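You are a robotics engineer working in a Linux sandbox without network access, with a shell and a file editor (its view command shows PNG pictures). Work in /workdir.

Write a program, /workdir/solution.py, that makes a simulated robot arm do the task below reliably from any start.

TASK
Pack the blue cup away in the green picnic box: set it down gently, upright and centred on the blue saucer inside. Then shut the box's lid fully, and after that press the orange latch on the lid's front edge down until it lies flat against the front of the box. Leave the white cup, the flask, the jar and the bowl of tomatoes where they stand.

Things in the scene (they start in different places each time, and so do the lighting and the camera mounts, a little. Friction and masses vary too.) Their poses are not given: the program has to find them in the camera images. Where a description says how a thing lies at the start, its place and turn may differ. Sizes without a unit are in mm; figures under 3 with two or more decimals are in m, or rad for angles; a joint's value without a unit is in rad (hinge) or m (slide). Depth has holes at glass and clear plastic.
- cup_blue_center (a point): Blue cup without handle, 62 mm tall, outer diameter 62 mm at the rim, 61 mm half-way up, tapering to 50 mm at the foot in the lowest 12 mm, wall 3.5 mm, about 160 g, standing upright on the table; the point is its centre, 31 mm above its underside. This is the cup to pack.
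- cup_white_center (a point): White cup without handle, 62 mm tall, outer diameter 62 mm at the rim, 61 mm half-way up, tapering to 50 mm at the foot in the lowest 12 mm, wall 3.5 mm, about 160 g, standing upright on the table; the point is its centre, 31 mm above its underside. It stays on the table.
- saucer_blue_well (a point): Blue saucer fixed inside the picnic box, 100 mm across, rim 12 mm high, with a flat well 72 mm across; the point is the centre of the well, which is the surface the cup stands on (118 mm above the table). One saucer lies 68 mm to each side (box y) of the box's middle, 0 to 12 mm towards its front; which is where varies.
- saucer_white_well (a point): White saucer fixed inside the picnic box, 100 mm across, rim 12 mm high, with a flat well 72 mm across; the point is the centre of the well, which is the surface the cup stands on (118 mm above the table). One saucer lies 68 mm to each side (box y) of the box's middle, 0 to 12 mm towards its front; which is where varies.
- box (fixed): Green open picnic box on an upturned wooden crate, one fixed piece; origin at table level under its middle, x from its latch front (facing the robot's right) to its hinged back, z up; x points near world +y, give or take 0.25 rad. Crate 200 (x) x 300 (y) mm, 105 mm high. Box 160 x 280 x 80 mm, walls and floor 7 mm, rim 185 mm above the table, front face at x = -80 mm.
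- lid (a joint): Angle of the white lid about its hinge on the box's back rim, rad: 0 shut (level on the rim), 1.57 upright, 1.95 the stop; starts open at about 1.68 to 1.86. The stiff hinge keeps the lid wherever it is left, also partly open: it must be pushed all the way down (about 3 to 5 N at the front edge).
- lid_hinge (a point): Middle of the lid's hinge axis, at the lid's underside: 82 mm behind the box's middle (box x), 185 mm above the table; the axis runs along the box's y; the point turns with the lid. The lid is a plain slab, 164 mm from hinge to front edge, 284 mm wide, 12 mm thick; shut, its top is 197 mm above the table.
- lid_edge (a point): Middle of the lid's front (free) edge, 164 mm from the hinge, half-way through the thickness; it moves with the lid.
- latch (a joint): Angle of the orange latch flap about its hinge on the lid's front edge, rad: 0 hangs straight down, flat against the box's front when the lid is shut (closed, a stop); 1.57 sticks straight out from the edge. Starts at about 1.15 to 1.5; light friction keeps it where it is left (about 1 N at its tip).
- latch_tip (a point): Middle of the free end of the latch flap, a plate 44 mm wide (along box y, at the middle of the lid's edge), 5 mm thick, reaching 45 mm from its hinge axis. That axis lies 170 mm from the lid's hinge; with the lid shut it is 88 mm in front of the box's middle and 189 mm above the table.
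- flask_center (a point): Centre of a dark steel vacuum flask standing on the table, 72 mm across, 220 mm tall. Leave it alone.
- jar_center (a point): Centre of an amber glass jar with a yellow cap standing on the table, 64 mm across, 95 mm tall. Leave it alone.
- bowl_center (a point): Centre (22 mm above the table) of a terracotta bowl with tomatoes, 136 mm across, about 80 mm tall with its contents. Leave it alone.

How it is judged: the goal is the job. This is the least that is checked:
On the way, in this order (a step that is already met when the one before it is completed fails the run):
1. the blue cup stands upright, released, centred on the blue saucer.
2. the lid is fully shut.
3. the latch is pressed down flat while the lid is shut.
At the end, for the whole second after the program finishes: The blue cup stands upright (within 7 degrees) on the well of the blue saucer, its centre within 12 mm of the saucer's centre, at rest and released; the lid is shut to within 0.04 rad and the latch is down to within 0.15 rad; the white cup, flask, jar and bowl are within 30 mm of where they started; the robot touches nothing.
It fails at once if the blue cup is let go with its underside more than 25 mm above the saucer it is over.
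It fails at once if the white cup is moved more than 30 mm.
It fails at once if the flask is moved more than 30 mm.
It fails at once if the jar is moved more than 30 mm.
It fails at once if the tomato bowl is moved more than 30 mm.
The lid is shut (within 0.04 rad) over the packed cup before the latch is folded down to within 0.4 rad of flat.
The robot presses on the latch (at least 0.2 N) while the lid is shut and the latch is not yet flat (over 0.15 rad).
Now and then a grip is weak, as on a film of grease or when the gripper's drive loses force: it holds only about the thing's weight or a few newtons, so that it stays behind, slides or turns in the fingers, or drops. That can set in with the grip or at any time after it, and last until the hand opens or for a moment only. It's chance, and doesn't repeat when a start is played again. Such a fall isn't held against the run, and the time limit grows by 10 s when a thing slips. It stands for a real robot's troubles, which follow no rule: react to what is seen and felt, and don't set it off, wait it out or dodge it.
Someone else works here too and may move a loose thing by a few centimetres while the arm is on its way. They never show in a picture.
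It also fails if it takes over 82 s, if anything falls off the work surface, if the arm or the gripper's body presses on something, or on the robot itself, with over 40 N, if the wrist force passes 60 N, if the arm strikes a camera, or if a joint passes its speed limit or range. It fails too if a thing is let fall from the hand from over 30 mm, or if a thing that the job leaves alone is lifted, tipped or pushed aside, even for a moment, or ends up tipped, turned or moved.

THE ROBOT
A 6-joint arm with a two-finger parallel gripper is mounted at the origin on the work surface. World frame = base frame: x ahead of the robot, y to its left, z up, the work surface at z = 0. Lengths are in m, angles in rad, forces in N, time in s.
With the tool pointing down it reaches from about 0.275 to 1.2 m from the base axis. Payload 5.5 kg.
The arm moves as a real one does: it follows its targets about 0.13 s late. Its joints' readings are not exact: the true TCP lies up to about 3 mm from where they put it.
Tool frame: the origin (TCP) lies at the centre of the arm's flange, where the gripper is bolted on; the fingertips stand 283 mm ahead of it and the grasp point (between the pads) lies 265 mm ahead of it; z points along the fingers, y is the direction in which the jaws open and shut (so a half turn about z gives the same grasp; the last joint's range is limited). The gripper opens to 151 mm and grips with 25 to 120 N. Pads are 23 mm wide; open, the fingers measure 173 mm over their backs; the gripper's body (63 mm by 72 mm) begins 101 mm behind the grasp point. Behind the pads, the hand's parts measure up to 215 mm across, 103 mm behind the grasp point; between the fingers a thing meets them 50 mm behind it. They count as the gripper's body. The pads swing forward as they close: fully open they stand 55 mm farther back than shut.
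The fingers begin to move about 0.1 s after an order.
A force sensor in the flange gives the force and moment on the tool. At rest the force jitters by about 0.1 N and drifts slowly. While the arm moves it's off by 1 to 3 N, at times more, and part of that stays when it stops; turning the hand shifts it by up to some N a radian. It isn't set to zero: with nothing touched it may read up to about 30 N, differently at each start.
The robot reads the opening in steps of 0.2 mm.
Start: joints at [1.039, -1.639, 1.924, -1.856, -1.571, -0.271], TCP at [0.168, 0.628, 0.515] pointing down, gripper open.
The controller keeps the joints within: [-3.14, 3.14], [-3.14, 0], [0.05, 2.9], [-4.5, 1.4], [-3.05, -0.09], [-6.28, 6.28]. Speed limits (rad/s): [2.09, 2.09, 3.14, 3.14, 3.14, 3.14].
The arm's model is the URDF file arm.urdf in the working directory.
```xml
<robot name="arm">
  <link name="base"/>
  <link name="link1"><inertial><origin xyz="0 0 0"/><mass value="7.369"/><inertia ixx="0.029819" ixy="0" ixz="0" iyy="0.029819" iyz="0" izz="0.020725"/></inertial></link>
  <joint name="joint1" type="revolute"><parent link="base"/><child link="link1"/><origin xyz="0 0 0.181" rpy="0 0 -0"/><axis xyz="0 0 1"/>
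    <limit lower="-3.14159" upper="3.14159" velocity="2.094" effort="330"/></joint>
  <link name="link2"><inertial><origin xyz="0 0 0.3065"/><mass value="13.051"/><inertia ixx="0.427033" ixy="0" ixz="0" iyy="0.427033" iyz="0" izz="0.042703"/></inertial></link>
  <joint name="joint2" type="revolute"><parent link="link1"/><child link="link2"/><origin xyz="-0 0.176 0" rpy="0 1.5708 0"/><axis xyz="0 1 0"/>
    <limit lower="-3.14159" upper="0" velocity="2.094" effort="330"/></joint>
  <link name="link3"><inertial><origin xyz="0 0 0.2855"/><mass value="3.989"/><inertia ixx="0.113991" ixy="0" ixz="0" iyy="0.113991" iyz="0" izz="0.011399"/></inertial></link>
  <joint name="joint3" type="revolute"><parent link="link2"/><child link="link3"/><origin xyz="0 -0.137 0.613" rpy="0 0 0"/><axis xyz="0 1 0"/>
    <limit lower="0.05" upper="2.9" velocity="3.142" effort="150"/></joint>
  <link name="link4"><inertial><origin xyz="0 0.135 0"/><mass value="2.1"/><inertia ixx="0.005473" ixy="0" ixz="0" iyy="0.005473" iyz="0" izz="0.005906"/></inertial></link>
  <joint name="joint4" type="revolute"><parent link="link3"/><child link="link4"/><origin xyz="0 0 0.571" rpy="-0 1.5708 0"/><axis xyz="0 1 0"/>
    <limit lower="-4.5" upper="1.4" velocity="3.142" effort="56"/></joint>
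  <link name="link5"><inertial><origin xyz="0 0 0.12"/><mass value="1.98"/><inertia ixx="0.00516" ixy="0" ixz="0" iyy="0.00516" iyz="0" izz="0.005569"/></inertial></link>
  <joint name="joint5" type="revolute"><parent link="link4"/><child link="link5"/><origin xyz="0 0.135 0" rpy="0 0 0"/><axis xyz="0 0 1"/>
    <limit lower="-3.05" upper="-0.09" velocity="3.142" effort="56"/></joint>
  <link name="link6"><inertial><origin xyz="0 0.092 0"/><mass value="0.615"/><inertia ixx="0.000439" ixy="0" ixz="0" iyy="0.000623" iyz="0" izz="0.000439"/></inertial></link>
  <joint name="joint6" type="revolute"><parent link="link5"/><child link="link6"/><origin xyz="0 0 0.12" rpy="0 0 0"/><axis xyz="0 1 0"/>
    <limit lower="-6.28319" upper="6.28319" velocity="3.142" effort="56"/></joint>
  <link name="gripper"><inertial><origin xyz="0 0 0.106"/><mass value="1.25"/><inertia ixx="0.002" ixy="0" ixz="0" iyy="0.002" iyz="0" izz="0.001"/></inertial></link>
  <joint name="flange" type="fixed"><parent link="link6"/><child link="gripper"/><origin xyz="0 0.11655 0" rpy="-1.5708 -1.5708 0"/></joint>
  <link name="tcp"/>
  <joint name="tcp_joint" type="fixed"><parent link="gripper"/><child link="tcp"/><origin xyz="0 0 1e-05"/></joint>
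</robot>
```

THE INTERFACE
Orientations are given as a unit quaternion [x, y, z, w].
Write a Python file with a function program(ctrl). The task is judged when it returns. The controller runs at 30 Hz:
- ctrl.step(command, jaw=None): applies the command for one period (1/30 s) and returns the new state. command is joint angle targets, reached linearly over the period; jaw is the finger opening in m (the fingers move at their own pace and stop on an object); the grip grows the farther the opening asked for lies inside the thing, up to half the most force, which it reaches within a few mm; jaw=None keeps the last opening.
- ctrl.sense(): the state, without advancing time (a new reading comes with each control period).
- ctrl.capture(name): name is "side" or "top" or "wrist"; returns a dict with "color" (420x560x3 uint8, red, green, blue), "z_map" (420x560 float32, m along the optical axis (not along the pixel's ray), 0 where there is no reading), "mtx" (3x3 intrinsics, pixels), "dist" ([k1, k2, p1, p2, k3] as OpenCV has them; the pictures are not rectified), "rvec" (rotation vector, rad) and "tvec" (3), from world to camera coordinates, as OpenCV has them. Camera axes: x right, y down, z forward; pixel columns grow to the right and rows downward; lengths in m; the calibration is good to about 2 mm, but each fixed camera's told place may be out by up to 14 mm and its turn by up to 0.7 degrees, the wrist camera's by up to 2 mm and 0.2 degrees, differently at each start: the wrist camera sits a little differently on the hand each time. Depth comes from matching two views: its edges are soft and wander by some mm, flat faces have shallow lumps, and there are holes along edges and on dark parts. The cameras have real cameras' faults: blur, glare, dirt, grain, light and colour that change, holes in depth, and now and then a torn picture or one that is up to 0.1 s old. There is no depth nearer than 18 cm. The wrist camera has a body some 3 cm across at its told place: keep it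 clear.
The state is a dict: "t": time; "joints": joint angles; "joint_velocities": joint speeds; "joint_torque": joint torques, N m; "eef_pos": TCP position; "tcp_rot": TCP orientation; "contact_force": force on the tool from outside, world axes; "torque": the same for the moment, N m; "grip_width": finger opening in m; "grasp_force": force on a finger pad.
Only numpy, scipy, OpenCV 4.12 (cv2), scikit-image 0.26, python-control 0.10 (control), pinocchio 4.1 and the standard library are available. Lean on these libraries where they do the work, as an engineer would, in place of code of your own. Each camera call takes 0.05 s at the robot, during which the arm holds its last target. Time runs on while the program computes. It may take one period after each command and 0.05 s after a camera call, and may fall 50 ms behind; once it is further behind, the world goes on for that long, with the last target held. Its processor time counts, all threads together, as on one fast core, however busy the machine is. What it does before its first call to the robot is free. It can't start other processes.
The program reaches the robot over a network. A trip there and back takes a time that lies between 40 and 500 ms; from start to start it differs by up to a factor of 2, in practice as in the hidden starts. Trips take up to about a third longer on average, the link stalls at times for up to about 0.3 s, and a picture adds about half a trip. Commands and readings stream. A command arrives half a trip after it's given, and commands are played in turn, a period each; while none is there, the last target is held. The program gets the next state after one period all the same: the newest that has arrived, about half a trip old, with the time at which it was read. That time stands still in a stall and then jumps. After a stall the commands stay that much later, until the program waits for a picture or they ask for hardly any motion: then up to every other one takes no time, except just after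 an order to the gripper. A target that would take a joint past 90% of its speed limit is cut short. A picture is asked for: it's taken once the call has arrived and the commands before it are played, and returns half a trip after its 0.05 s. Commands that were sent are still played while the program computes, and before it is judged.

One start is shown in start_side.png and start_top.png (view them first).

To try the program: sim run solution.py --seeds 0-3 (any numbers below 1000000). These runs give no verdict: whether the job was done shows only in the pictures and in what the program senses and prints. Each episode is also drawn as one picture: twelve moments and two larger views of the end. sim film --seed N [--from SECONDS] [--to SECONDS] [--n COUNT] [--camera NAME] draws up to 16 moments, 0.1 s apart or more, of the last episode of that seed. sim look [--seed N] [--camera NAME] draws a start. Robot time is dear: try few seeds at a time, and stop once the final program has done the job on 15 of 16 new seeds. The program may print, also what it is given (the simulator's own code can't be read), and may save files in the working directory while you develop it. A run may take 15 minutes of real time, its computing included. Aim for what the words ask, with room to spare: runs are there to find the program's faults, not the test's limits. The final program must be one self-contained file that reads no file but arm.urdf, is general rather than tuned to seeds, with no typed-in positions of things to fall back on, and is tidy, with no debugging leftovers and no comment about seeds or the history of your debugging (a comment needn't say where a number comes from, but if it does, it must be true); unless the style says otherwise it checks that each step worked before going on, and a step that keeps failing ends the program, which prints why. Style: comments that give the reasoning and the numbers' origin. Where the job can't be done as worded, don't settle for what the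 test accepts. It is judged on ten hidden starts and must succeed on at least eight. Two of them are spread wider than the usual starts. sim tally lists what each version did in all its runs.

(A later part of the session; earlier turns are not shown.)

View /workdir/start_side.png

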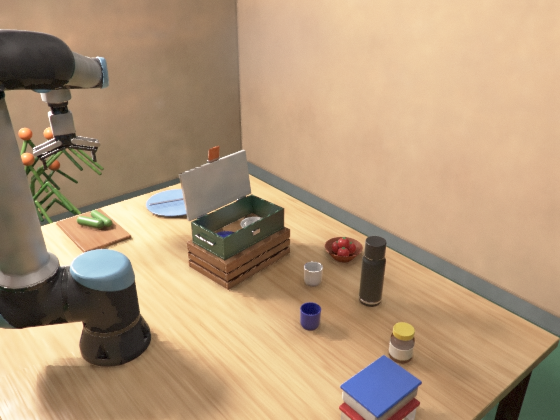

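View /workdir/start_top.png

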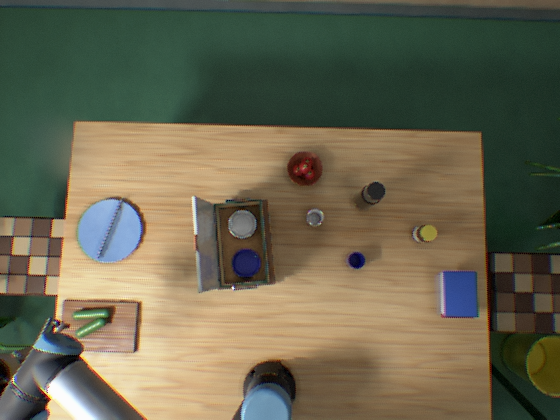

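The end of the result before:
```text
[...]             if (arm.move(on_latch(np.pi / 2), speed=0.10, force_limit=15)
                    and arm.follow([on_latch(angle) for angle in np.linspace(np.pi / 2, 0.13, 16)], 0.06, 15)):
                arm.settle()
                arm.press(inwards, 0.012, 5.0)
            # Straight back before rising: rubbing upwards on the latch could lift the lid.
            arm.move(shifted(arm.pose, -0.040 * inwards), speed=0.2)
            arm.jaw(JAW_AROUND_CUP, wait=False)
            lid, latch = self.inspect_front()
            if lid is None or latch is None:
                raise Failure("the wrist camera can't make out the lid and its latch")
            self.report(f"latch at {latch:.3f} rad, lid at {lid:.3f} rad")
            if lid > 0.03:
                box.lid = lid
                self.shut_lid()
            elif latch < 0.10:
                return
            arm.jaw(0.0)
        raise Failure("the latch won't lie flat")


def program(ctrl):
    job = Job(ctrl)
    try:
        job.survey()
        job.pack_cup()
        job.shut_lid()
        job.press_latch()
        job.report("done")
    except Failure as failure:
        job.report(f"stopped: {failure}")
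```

```bash
cd /workdir; python3 - <<'E'
import sys;sys.path.insert(0,'dev');from ed import *
rep('''        Returns False if the move was ended by a force above `force_limit`.
''','''        With a `force_limit` the move ends early, returning False, on a larger force or when the
        fingers start to close: a cup that has slipped out stands right under them.
''')
rep('''        for s in np.linspace(0, 1, int(duration''','''        least_width = self.state["grip_width"] - 0.004
        for s in np.linspace(0, 1, int(duration''')
rep('''            if force_limit and np.linalg.norm(self.force()) > force_limit:
''','''            if force_limit and (np.linalg.norm(self.force()) > force_limit
                                or self.state["grip_width"] < least_width):
''')
rep('''        arm.press(-UP, arm.pose[2] - rest[2] + 0.006, 2.5)
''','''        if self.holding():
            arm.press(-UP, arm.pose[2] - rest[2] + 0.006, 2.5)
''')
rep('''            if not arm.move(shifted(self.resting_pose(held, spot, pose[3]), 0.020 * UP), 0.20, force_limit=10):
''','''            near = shifted(self.resting_pose(held, spot, pose[3]), 0.020 * UP)
            if not arm.move(near, speed=0.15, force_limit=10):
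''')
rep("STAND_OFF = 0.070 ","STAND_OFF = 0.060 ")
rep('''            rough = rough_box(top)
            if rough is not None:
                break
        else:
            raise Failure("the box isn't to be seen from overhead")
        spots = self.spots_from_afar(rough)
''','''            rough = rough_box(top)
            spots = [] if rough is None else self.spots_from_afar(rough)
            if spots:
                break
        else:
            raise Failure("the fixed cameras don't show both the box and the blue cup")
''')
rep(" + correction if spots else box.world((-0.3, 0, 0))"," + correction")
rep('''        spots = [spot for name in ("top", "side") for spot in blue_spots(self.cameras.fixed(name), box, False)]
''','''        spots = [spot for name in ("top", "side")
                 for spot in blue_spots(self.cameras.fixed(name), box, inside_box=False)]
''')
rep("blue_spots(view, self.box, True)","blue_spots(view, self.box, inside_box=True)")
rep('''                self.obstacles.update(view.points[::2, ::2][view.valid[::2, ::2]], self.box, cup.centre, 0.036)
''','''                others = view.points[::2, ::2][view.valid[::2, ::2]]
                self.obstacles.update(others, self.box, cup.centre, CUP_RADII[-1] + 0.005)
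''')
rep('''        spots = spots[np.argsort(0.1 * np.linalg.norm(spots - self.table_spot, axis=1) - np.minimum(room, 0.12))]
        for spot in spots[:4]:
''','''        # 12 cm leave room for a leaning hand; among such spots the nearest is best.
        cost = 0.1 * np.linalg.norm(spots - self.table_spot, axis=1) - np.minimum(room, 0.12)
        for spot in spots[np.argsort(cost)[:4]]:
''')
rep('''            if (arm.move(on_latch(np.pi / 2), speed=0.10, force_limit=15)
                    and arm.follow([on_latch(angle) for angle in np.linspace(np.pi / 2, 0.13, 16)], 0.06, 15)):
''','''            # The flap takes about 1.5 N here. The arc stops 4 mm short and the stop is felt.
            arc = [on_latch(angle) for angle in np.linspace(np.pi / 2, 0.13, 16)]
            if arm.move(arc[0], speed=0.10, force_limit=15) and arm.follow(arc, speed=0.06, force_limit=15):
''')
rep('''            felt_shut = False
            if (arm.move(on_lid(first), speed=0.15, force_limit=25)
                    and arm.follow([on_lid(angle) for angle in np.linspace(first, 0.03, 24)], 0.18, 25)):
''','''            arc = [on_lid(angle) for angle in np.linspace(first, 0.03, 24)]
            felt_shut = False
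            if arm.move(arc[0], speed=0.15, force_limit=25) and arm.follow(arc, speed=0.18, force_limit=25):
''')
rep('''            if felt_shut if angle is None else angle < 0.02:
''','''            shut = felt_shut if angle is None else angle < 0.02
            if shut:
''')
rep('''            failures = sum(close''','''            # Costs: a turn in the hand matters most, as a large one needs a further grip.
            failures = sum(close''')
save()
E
(sed "s/_S\['n'\]=7;jaw=0.075/_S['n']=4;jaw=0.066/" dev/drop.py; echo "COND=lambda p:0.2<p[2]<0.262 and p[1]>0.03") > dev/x.py; python3 dev/mk.py dev/x.py; sim run dev/rec.py --seeds 6-7
```

```text
seed 6: ran (34.66 s, 0.34 s of it while the program computed)
  peaks (forces smoothed over 0.04 s; joint_speed as a share of its limit): {'wrist_N': 15.81, 'joint_speed': 0.68}
  printed:
    /workdir/dev/r_22718331.pkl
      4.2 s  box at 0.632, 0.042, blue saucer at [0.564 0.047 0.119]
    inject drop 15.1833 [0.56522588 0.04724584 0.25860971]
     16.2 s  the cup has slipped out of the fingers
     17.9 s  cup stands 5.9 mm from the saucer's centre, leaning 1.6 degrees
     26.4 s  lid at -0.013 rad
     33.2 s  latch at -0.009 rad, lid at -0.012 rad
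     33.2 s  done
seed 7: ran (49.46 s, 0.39 s of it while the program computed)
  peaks (forces smoothed over 0.04 s; joint_speed as a share of its limit): {'wrist_N': 17.1, 'joint_speed': 0.63}
  printed:
    /workdir/dev/r_22718312.pkl
      4.0 s  box at 0.548, 0.275, blue saucer at [0.479 0.278 0.119]
    inject drop 15.65 [0.47914904 0.27739336 0.2617092 ]
     16.8 s  the cup has slipped out of the fingers
     32.3 s  cup stands 0.4 mm from the saucer's centre, leaning 0.6 degrees
     41.2 s  lid at -0.015 rad
     48.0 s  latch at -0.012 rad, lid at -0.016 rad
     48.0 s  done
seed 6 drawn, picture: /workdir/pics/film_17_6.png
seed 7 drawn, picture: /workdir/pics/film_17_7.png
2 run
```

```bash
cd /workdir; sed -i 's/np.linalg.norm(offset\[:2\]) < 0.006/np.linalg.norm(offset[:2]) < 0.004/' solution.py; sed -n '1,75p' solution.py | grep -n "#" | head -40; sim run solution.py --seeds 100-107
```

```text
26:# Hand
27:GRASP_POINT = 0.265          # ahead of the flange
28:FINGERTIP = 0.018            # ahead of the grasp point, with the fingers shut
30:FINGER_LINK = 0.080          # swing radius that gives the stated 55 mm retreat when fully open
31:JAW_WIDE = 0.151             # fingers out of the camera's way
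32:JAW_AROUND_CUP = 0.085       # 12 mm free on each side of the cup, and as much to the box's end wall
33:JAW_GRIP = 0.045             # far enough inside the cup for the full grip
34:MAX_TILT = np.radians(65)    # stands up a fallen cup that was gripped with a lean of 30 degrees
35:WRIST_CAMERA = np.array([0.100, -0.021, -0.205])   # hand frame, from the camera's told pose
36:LINK_RADIUS = 0.070          # a generous guess for the forearm and the wrist housings
38:# Cup
41:CUP_RADII = (0.025, 0.030, 0.0305, 0.031)   # outside, at those heights
43:CUP_FLOOR = 0.005            # inside floor above the underside, measured in wrist depth pictures
44:GRIP_ABOVE_CENTRE = 0.008    # the cup hangs from the pads, and the knuckles stay above the box's rim
46:# Box, in its own frame
55:LATCH_AXIS = np.array([-0.088, 0.0, 0.189])   # with the lid shut
59:# Heights of the grasp point
60:CARRY_HEIGHT = 0.285         # a carried cup's underside passes 25 mm above the flask
61:OVER_LID = 0.450             # the fingertips pass 30 mm above the open lid's latch
seed 100: ran (36.62 s, 0.07 s of it while the program computed)
  peaks (forces smoothed over 0.04 s; joint_speed as a share of its limit): {'wrist_N': 19.41, 'joint_speed': 0.65}
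  printed:
      4.1 s  box at 0.459, 0.279, blue saucer at [0.392 0.296 0.116]
     20.8 s  cup stands 0.7 mm from the saucer's centre, leaning 0.9 degrees
     28.9 s  lid at -0.012 rad
     35.1 s  latch at 0.021 rad, lid at -0.014 rad
     35.1 s  done
seed 101: ran (36.33 s, 0.07 s of it while the program computed)
  peaks (forces smoothed over 0.04 s; joint_speed as a share of its limit): {'wrist_N': 16.67, 'joint_speed': 0.68}
  printed:
      4.0 s  box at 0.552, 0.050, blue saucer at [0.483 0.04  0.119]
     19.4 s  cup stands 0.3 mm from the saucer's centre, leaning 0.1 degrees
     27.9 s  lid at -0.012 rad
     34.9 s  latch at 0.001 rad, lid at -0.012 rad
     34.9 s  done
seed 102: ran (36.12 s, 0.06 s of it while the program computed)
  peaks (forces smoothed over 0.04 s; joint_speed as a share of its limit): {'wrist_N': 16.99, 'joint_speed': 0.61}; upsets: ['cup_blue was moved 26 mm at 6.2 s']
  printed:
      3.8 s  box at 0.621, 0.129, blue saucer at [0.552 0.133 0.117]
      7.0 s  the cup has moved
     19.6 s  cup stands 0.4 mm from the saucer's centre, leaning 0.6 degrees
     27.6 s  lid at -0.010 rad
     34.7 s  latch at 0.019 rad, lid at -0.013 rad
     34.7 s  done
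seed 103: ran (38.11 s, 0.07 s of it while the program computed)
  peaks (forces smoothed over 0.04 s; joint_speed as a share of its limit): {'wrist_N': 16.75, 'joint_speed': 0.6}; upsets: ['cup_blue was moved 18 mm at 6.8 s']
  printed:
      3.5 s  box at 0.531, 0.254, blue saucer at [0.598 0.262 0.119]
      7.6 s  the cup has moved
     21.4 s  cup stands 0.4 mm from the saucer's centre, leaning 0.5 degrees
     30.2 s  lid at -0.014 rad
     36.7 s  latch at -0.006 rad, lid at -0.010 rad
     36.7 s  done
seed 104: ran (38.89 s, 0.08 s of it while the program computed)
  peaks (forces smoothed over 0.04 s; joint_speed as a share of its limit): {'wrist_N': 18.42, 'joint_speed': 0.6}
  printed:
      3.9 s  box at 0.497, 0.150, blue saucer at [0.562 0.13  0.12 ]
     20.8 s  cup stands 0.4 mm from the saucer's centre, leaning 0.3 degrees
     30.3 s  lid at -0.011 rad
     37.4 s  latch at -0.025 rad, lid at -0.009 rad
     37.4 s  done
seed 105: ran (40.05 s, 0.1 s of it while the program computed)
  peaks (forces smoothed over 0.04 s; joint_speed as a share of its limit): {'wrist_N': 18.13, 'joint_speed': 0.66}; upsets: ['cup_blue was moved 29 mm at 7.0 s']
  printed:
      3.7 s  box at 0.557, 0.117, blue saucer at [0.626 0.112 0.12 ]
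      7.6 s  the cup has moved
     21.8 s  cup stands 0.6 mm from the saucer's centre, leaning 0.7 degrees
     31.3 s  lid at -0.013 rad
     38.6 s  latch at -0.020 rad, lid at -0.012 rad
     38.6 s  done
seed 106: ran (37.76 s, 0.12 s of it while the program computed)
  peaks (forces smoothed over 0.04 s; joint_speed as a share of its limit): {'wrist_N': 17.84, 'joint_speed': 0.6}
  printed:
      3.8 s  box at 0.481, 0.210, blue saucer at [0.549 0.199 0.119]
     20.1 s  cup stands 0.7 mm from the saucer's centre, leaning 1.1 degrees
     29.0 s  lid at -0.014 rad
     36.3 s  latch at -0.036 rad, lid at -0.011 rad
     36.3 s  done
seed 107: ran (37.63 s, 0.38 s of it while the program computed)
  peaks (forces smoothed over 0.04 s; joint_speed as a share of its limit): {'wrist_N': 16.94, 'joint_speed': 0.69}
  printed:
      4.0 s  box at 0.585, 0.080, blue saucer at [0.652 0.087 0.118]
     20.6 s  cup stands 0.6 mm from the saucer's centre, leaning 1.0 degrees
     28.9 s  lid at -0.012 rad
     36.2 s  latch at 0.012 rad, lid at -0.010 rad
     36.2 s  done
seed 100 drawn, picture: /workdir/pics/film_25_100.png
seed 101 drawn, picture: /workdir/pics/film_25_101.png
seed 102 drawn, picture: /workdir/pics/film_25_102.png
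seed 103 drawn, picture: /workdir/pics/film_25_103.png
seed 104 drawn, picture: /workdir/pics/film_25_104.png
seed 105 drawn, picture: /workdir/pics/film_25_105.png
seed 106 drawn, picture: /workdir/pics/film_25_106.png
seed 107 drawn, picture: /workdir/pics/film_25_107.png
8 run
```

```bash
cd /workdir; sim run solution.py --seeds 108-115; sim tally | tail -3; python3 - <<'E'
import cv2,glob,numpy as np
ims=[]
for s in range(100,116):
    f=sorted(glob.glob('pics/film_*_%d.png'%s))[-1];im=cv2.imread(f)[675:]
    ims.append(cv2.putText(cv2.resize(im,(640,240),interpolation=cv2.INTER_AREA),str(s),(5,25),0,.8,(0,0,255),2))
ims+=[0*ims[0]]*2
cv2.imwrite('dev/b.png',np.vstack([np.hstack(ims[i:i+3]) for i in range(0,18,3)]))
E
```

View /workdir/dev/b.png

```text
seed 108: ran (36.15 s, 0.22 s of it while the program computed)
  peaks (forces smoothed over 0.04 s; joint_speed as a share of its limit): {'wrist_N': 16.44, 'joint_speed': 0.64}; upsets: ['cup_blue was moved 27 mm at 6.2 s']
  printed:
      3.8 s  box at 0.567, 0.158, blue saucer at [0.498 0.155 0.117]
      7.0 s  the cup has moved
     19.9 s  cup stands 0.6 mm from the saucer's centre, leaning 0.6 degrees
     28.2 s  lid at -0.011 rad
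     34.7 s  latch at 0.028 rad, lid at -0.013 rad
     34.7 s  done
seed 109: ran (37.35 s, 0.24 s of it while the program computed)
  peaks (forces smoothed over 0.04 s; joint_speed as a share of its limit): {'wrist_N': 16.59, 'joint_speed': 0.64}
  printed:
      3.8 s  box at 0.626, 0.142, blue saucer at [0.558 0.145 0.119]
     19.6 s  cup stands 0.5 mm from the saucer's centre, leaning 0.4 degrees
     28.4 s  lid at -0.009 rad
     35.9 s  latch at -0.035 rad, lid at -0.011 rad
     35.9 s  done
seed 110: ran (37.12 s, 0.07 s of it while the program computed)
  peaks (forces smoothed over 0.04 s; joint_speed as a share of its limit): {'wrist_N': 15.59, 'joint_speed': 0.63}
  printed:
      3.6 s  box at 0.477, 0.161, blue saucer at [0.545 0.157 0.121]
     19.0 s  cup stands 0.5 mm from the saucer's centre, leaning 0.2 degrees
     28.7 s  lid at -0.011 rad
     35.7 s  latch at 0.007 rad, lid at -0.008 rad
     35.7 s  done
seed 111: ran (38.07 s, 0.17 s of it while the program computed)
  peaks (forces smoothed over 0.04 s; joint_speed as a share of its limit): {'wrist_N': 15.84, 'joint_speed': 0.64}
  printed:
      3.7 s  box at 0.448, 0.202, blue saucer at [0.38  0.195 0.12 ]
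     20.2 s  cup stands 0.2 mm from the saucer's centre, leaning 0.7 degrees
     29.4 s  lid at -0.009 rad
     36.6 s  latch at -0.014 rad, lid at -0.011 rad
     36.6 s  done
seed 112: ran (39.88 s, 0.08 s of it while the program computed)
  peaks (forces smoothed over 0.04 s; joint_speed as a share of its limit): {'wrist_N': 19.45, 'joint_speed': 0.65}
  printed:
      3.9 s  box at 0.486, 0.292, blue saucer at [0.55  0.267 0.12 ]
     21.6 s  cup stands 0.4 mm from the saucer's centre, leaning 0.2 degrees
     31.1 s  lid at -0.014 rad
     38.5 s  latch at -0.006 rad, lid at -0.013 rad
     38.5 s  done
seed 113: ran (39.43 s, 0.07 s of it while the program computed)
  peaks (forces smoothed over 0.04 s; joint_speed as a share of its limit): {'wrist_N': 17.92, 'joint_speed': 0.59}
  printed:
      3.7 s  box at 0.494, 0.199, blue saucer at [0.426 0.19  0.12 ]
     20.4 s  cup stands 0.3 mm from the saucer's centre, leaning 0.3 degrees
     30.0 s  lid at -0.010 rad
     37.9 s  latch at 0.012 rad, lid at -0.013 rad
     37.9 s  done
seed 114: ran (35.81 s, 0.08 s of it while the program computed)
  peaks (forces smoothed over 0.04 s; joint_speed as a share of its limit): {'wrist_N': 18.04, 'joint_speed': 0.68}
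  printed:
      3.7 s  box at 0.585, 0.106, blue saucer at [0.518 0.096 0.117]
     18.7 s  cup stands 0.2 mm from the saucer's centre, leaning 0.7 degrees
     27.4 s  lid at -0.009 rad
     34.4 s  latch at 0.023 rad, lid at -0.012 rad
     34.4 s  done
seed 115: ran (38.09 s, 0.14 s of it while the program computed)
  peaks (forces smoothed over 0.04 s; joint_speed as a share of its limit): {'wrist_N': 18.13, 'joint_speed': 0.66}
  printed:
      3.8 s  box at 0.473, 0.178, blue saucer at [0.407 0.157 0.116]
     20.9 s  cup stands 0.8 mm from the saucer's centre, leaning 0.4 degrees
     28.8 s  lid at -0.010 rad
     36.6 s  latch at -0.006 rad, lid at -0.010 rad
     36.6 s  done
seed 108 drawn, picture: /workdir/pics/film_33_108.png
seed 109 drawn, picture: /workdir/pics/film_33_109.png
seed 110 drawn, picture: /workdir/pics/film_33_110.png
seed 111 drawn, picture: /workdir/pics/film_33_111.png
seed 112 drawn, picture: /workdir/pics/film_33_112.png
seed 113 drawn, picture: /workdir/pics/film_33_113.png
seed 114 drawn, picture: /workdir/pics/film_33_114.png
seed 115 drawn, picture: /workdir/pics/film_33_115.png
8 run
version 7, dev/rec.py: 3 runs, on seeds 0,2,4; peak wrist force 18 N, highest fall 91 mm, largest shift of a thing to be left alone 0 mm
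version 8, dev/rec.py: 2 runs, on seeds 6-7; peak wrist force 17 N, highest fall 58 mm, largest shift of a thing to be left alone 0 mm
version 9, solution.py as it stands: 16 runs, on seeds 100-115; peak wrist force 19 N, highest fall 0 mm, largest shift of a thing to be left alone 0 mm
```

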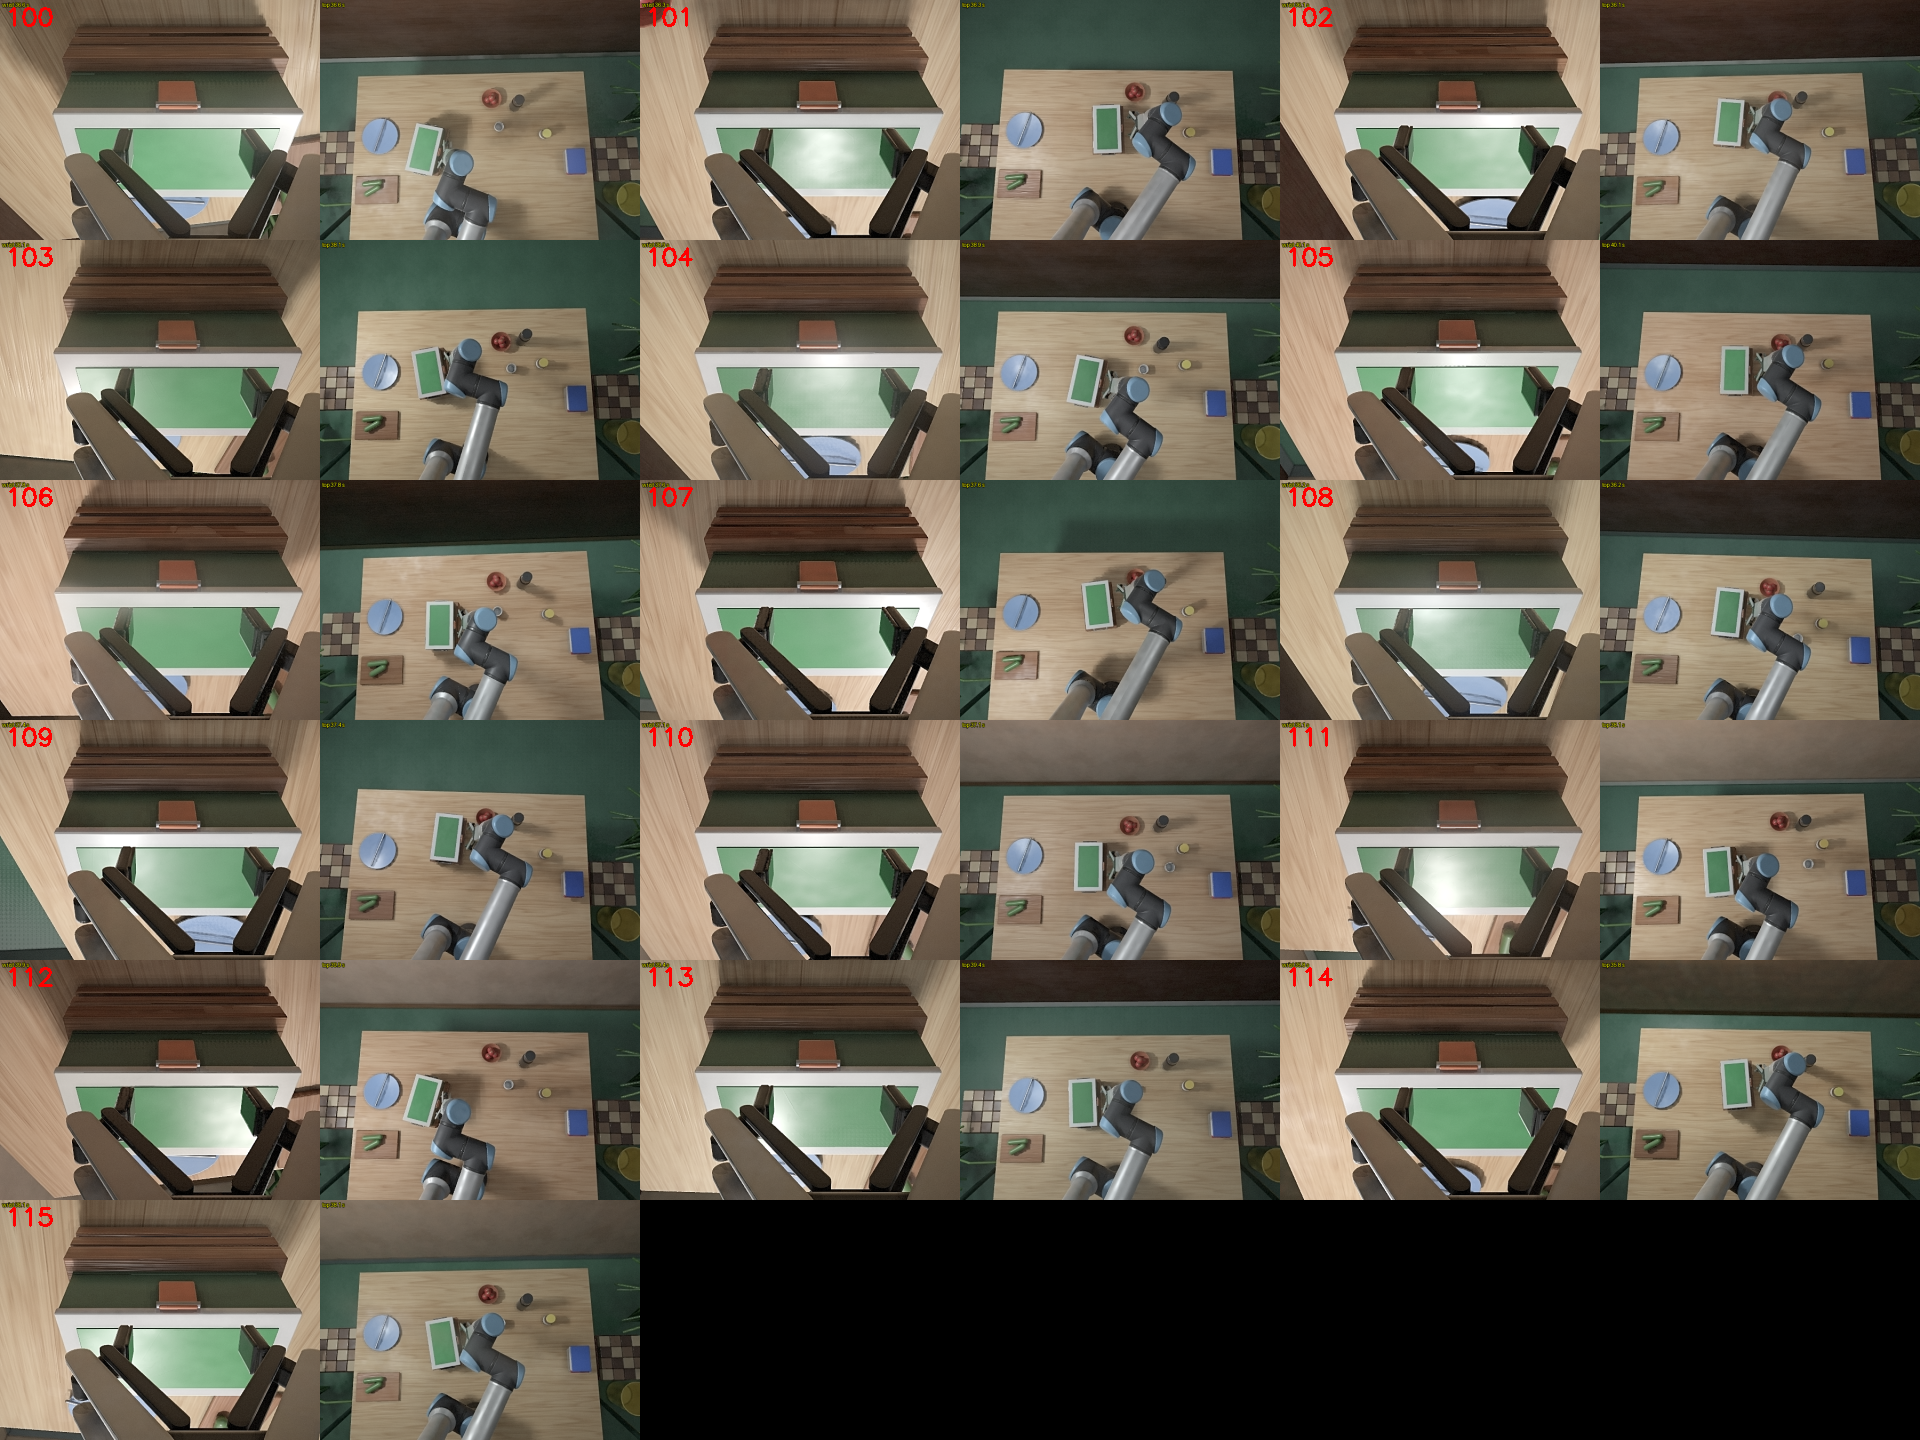

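```bash
cd /workdir; rm -rf dev __pycache__; ls; sim tally | tail -1
```

```text
arm.urdf
pics
solution.py
start_side.png
start_top.png
version 9, solution.py as it stands: 16 runs, on seeds 100-115; peak wrist force 19 N, highest fall 0 mm, largest shift of a thing to be left alone 0 mm
```

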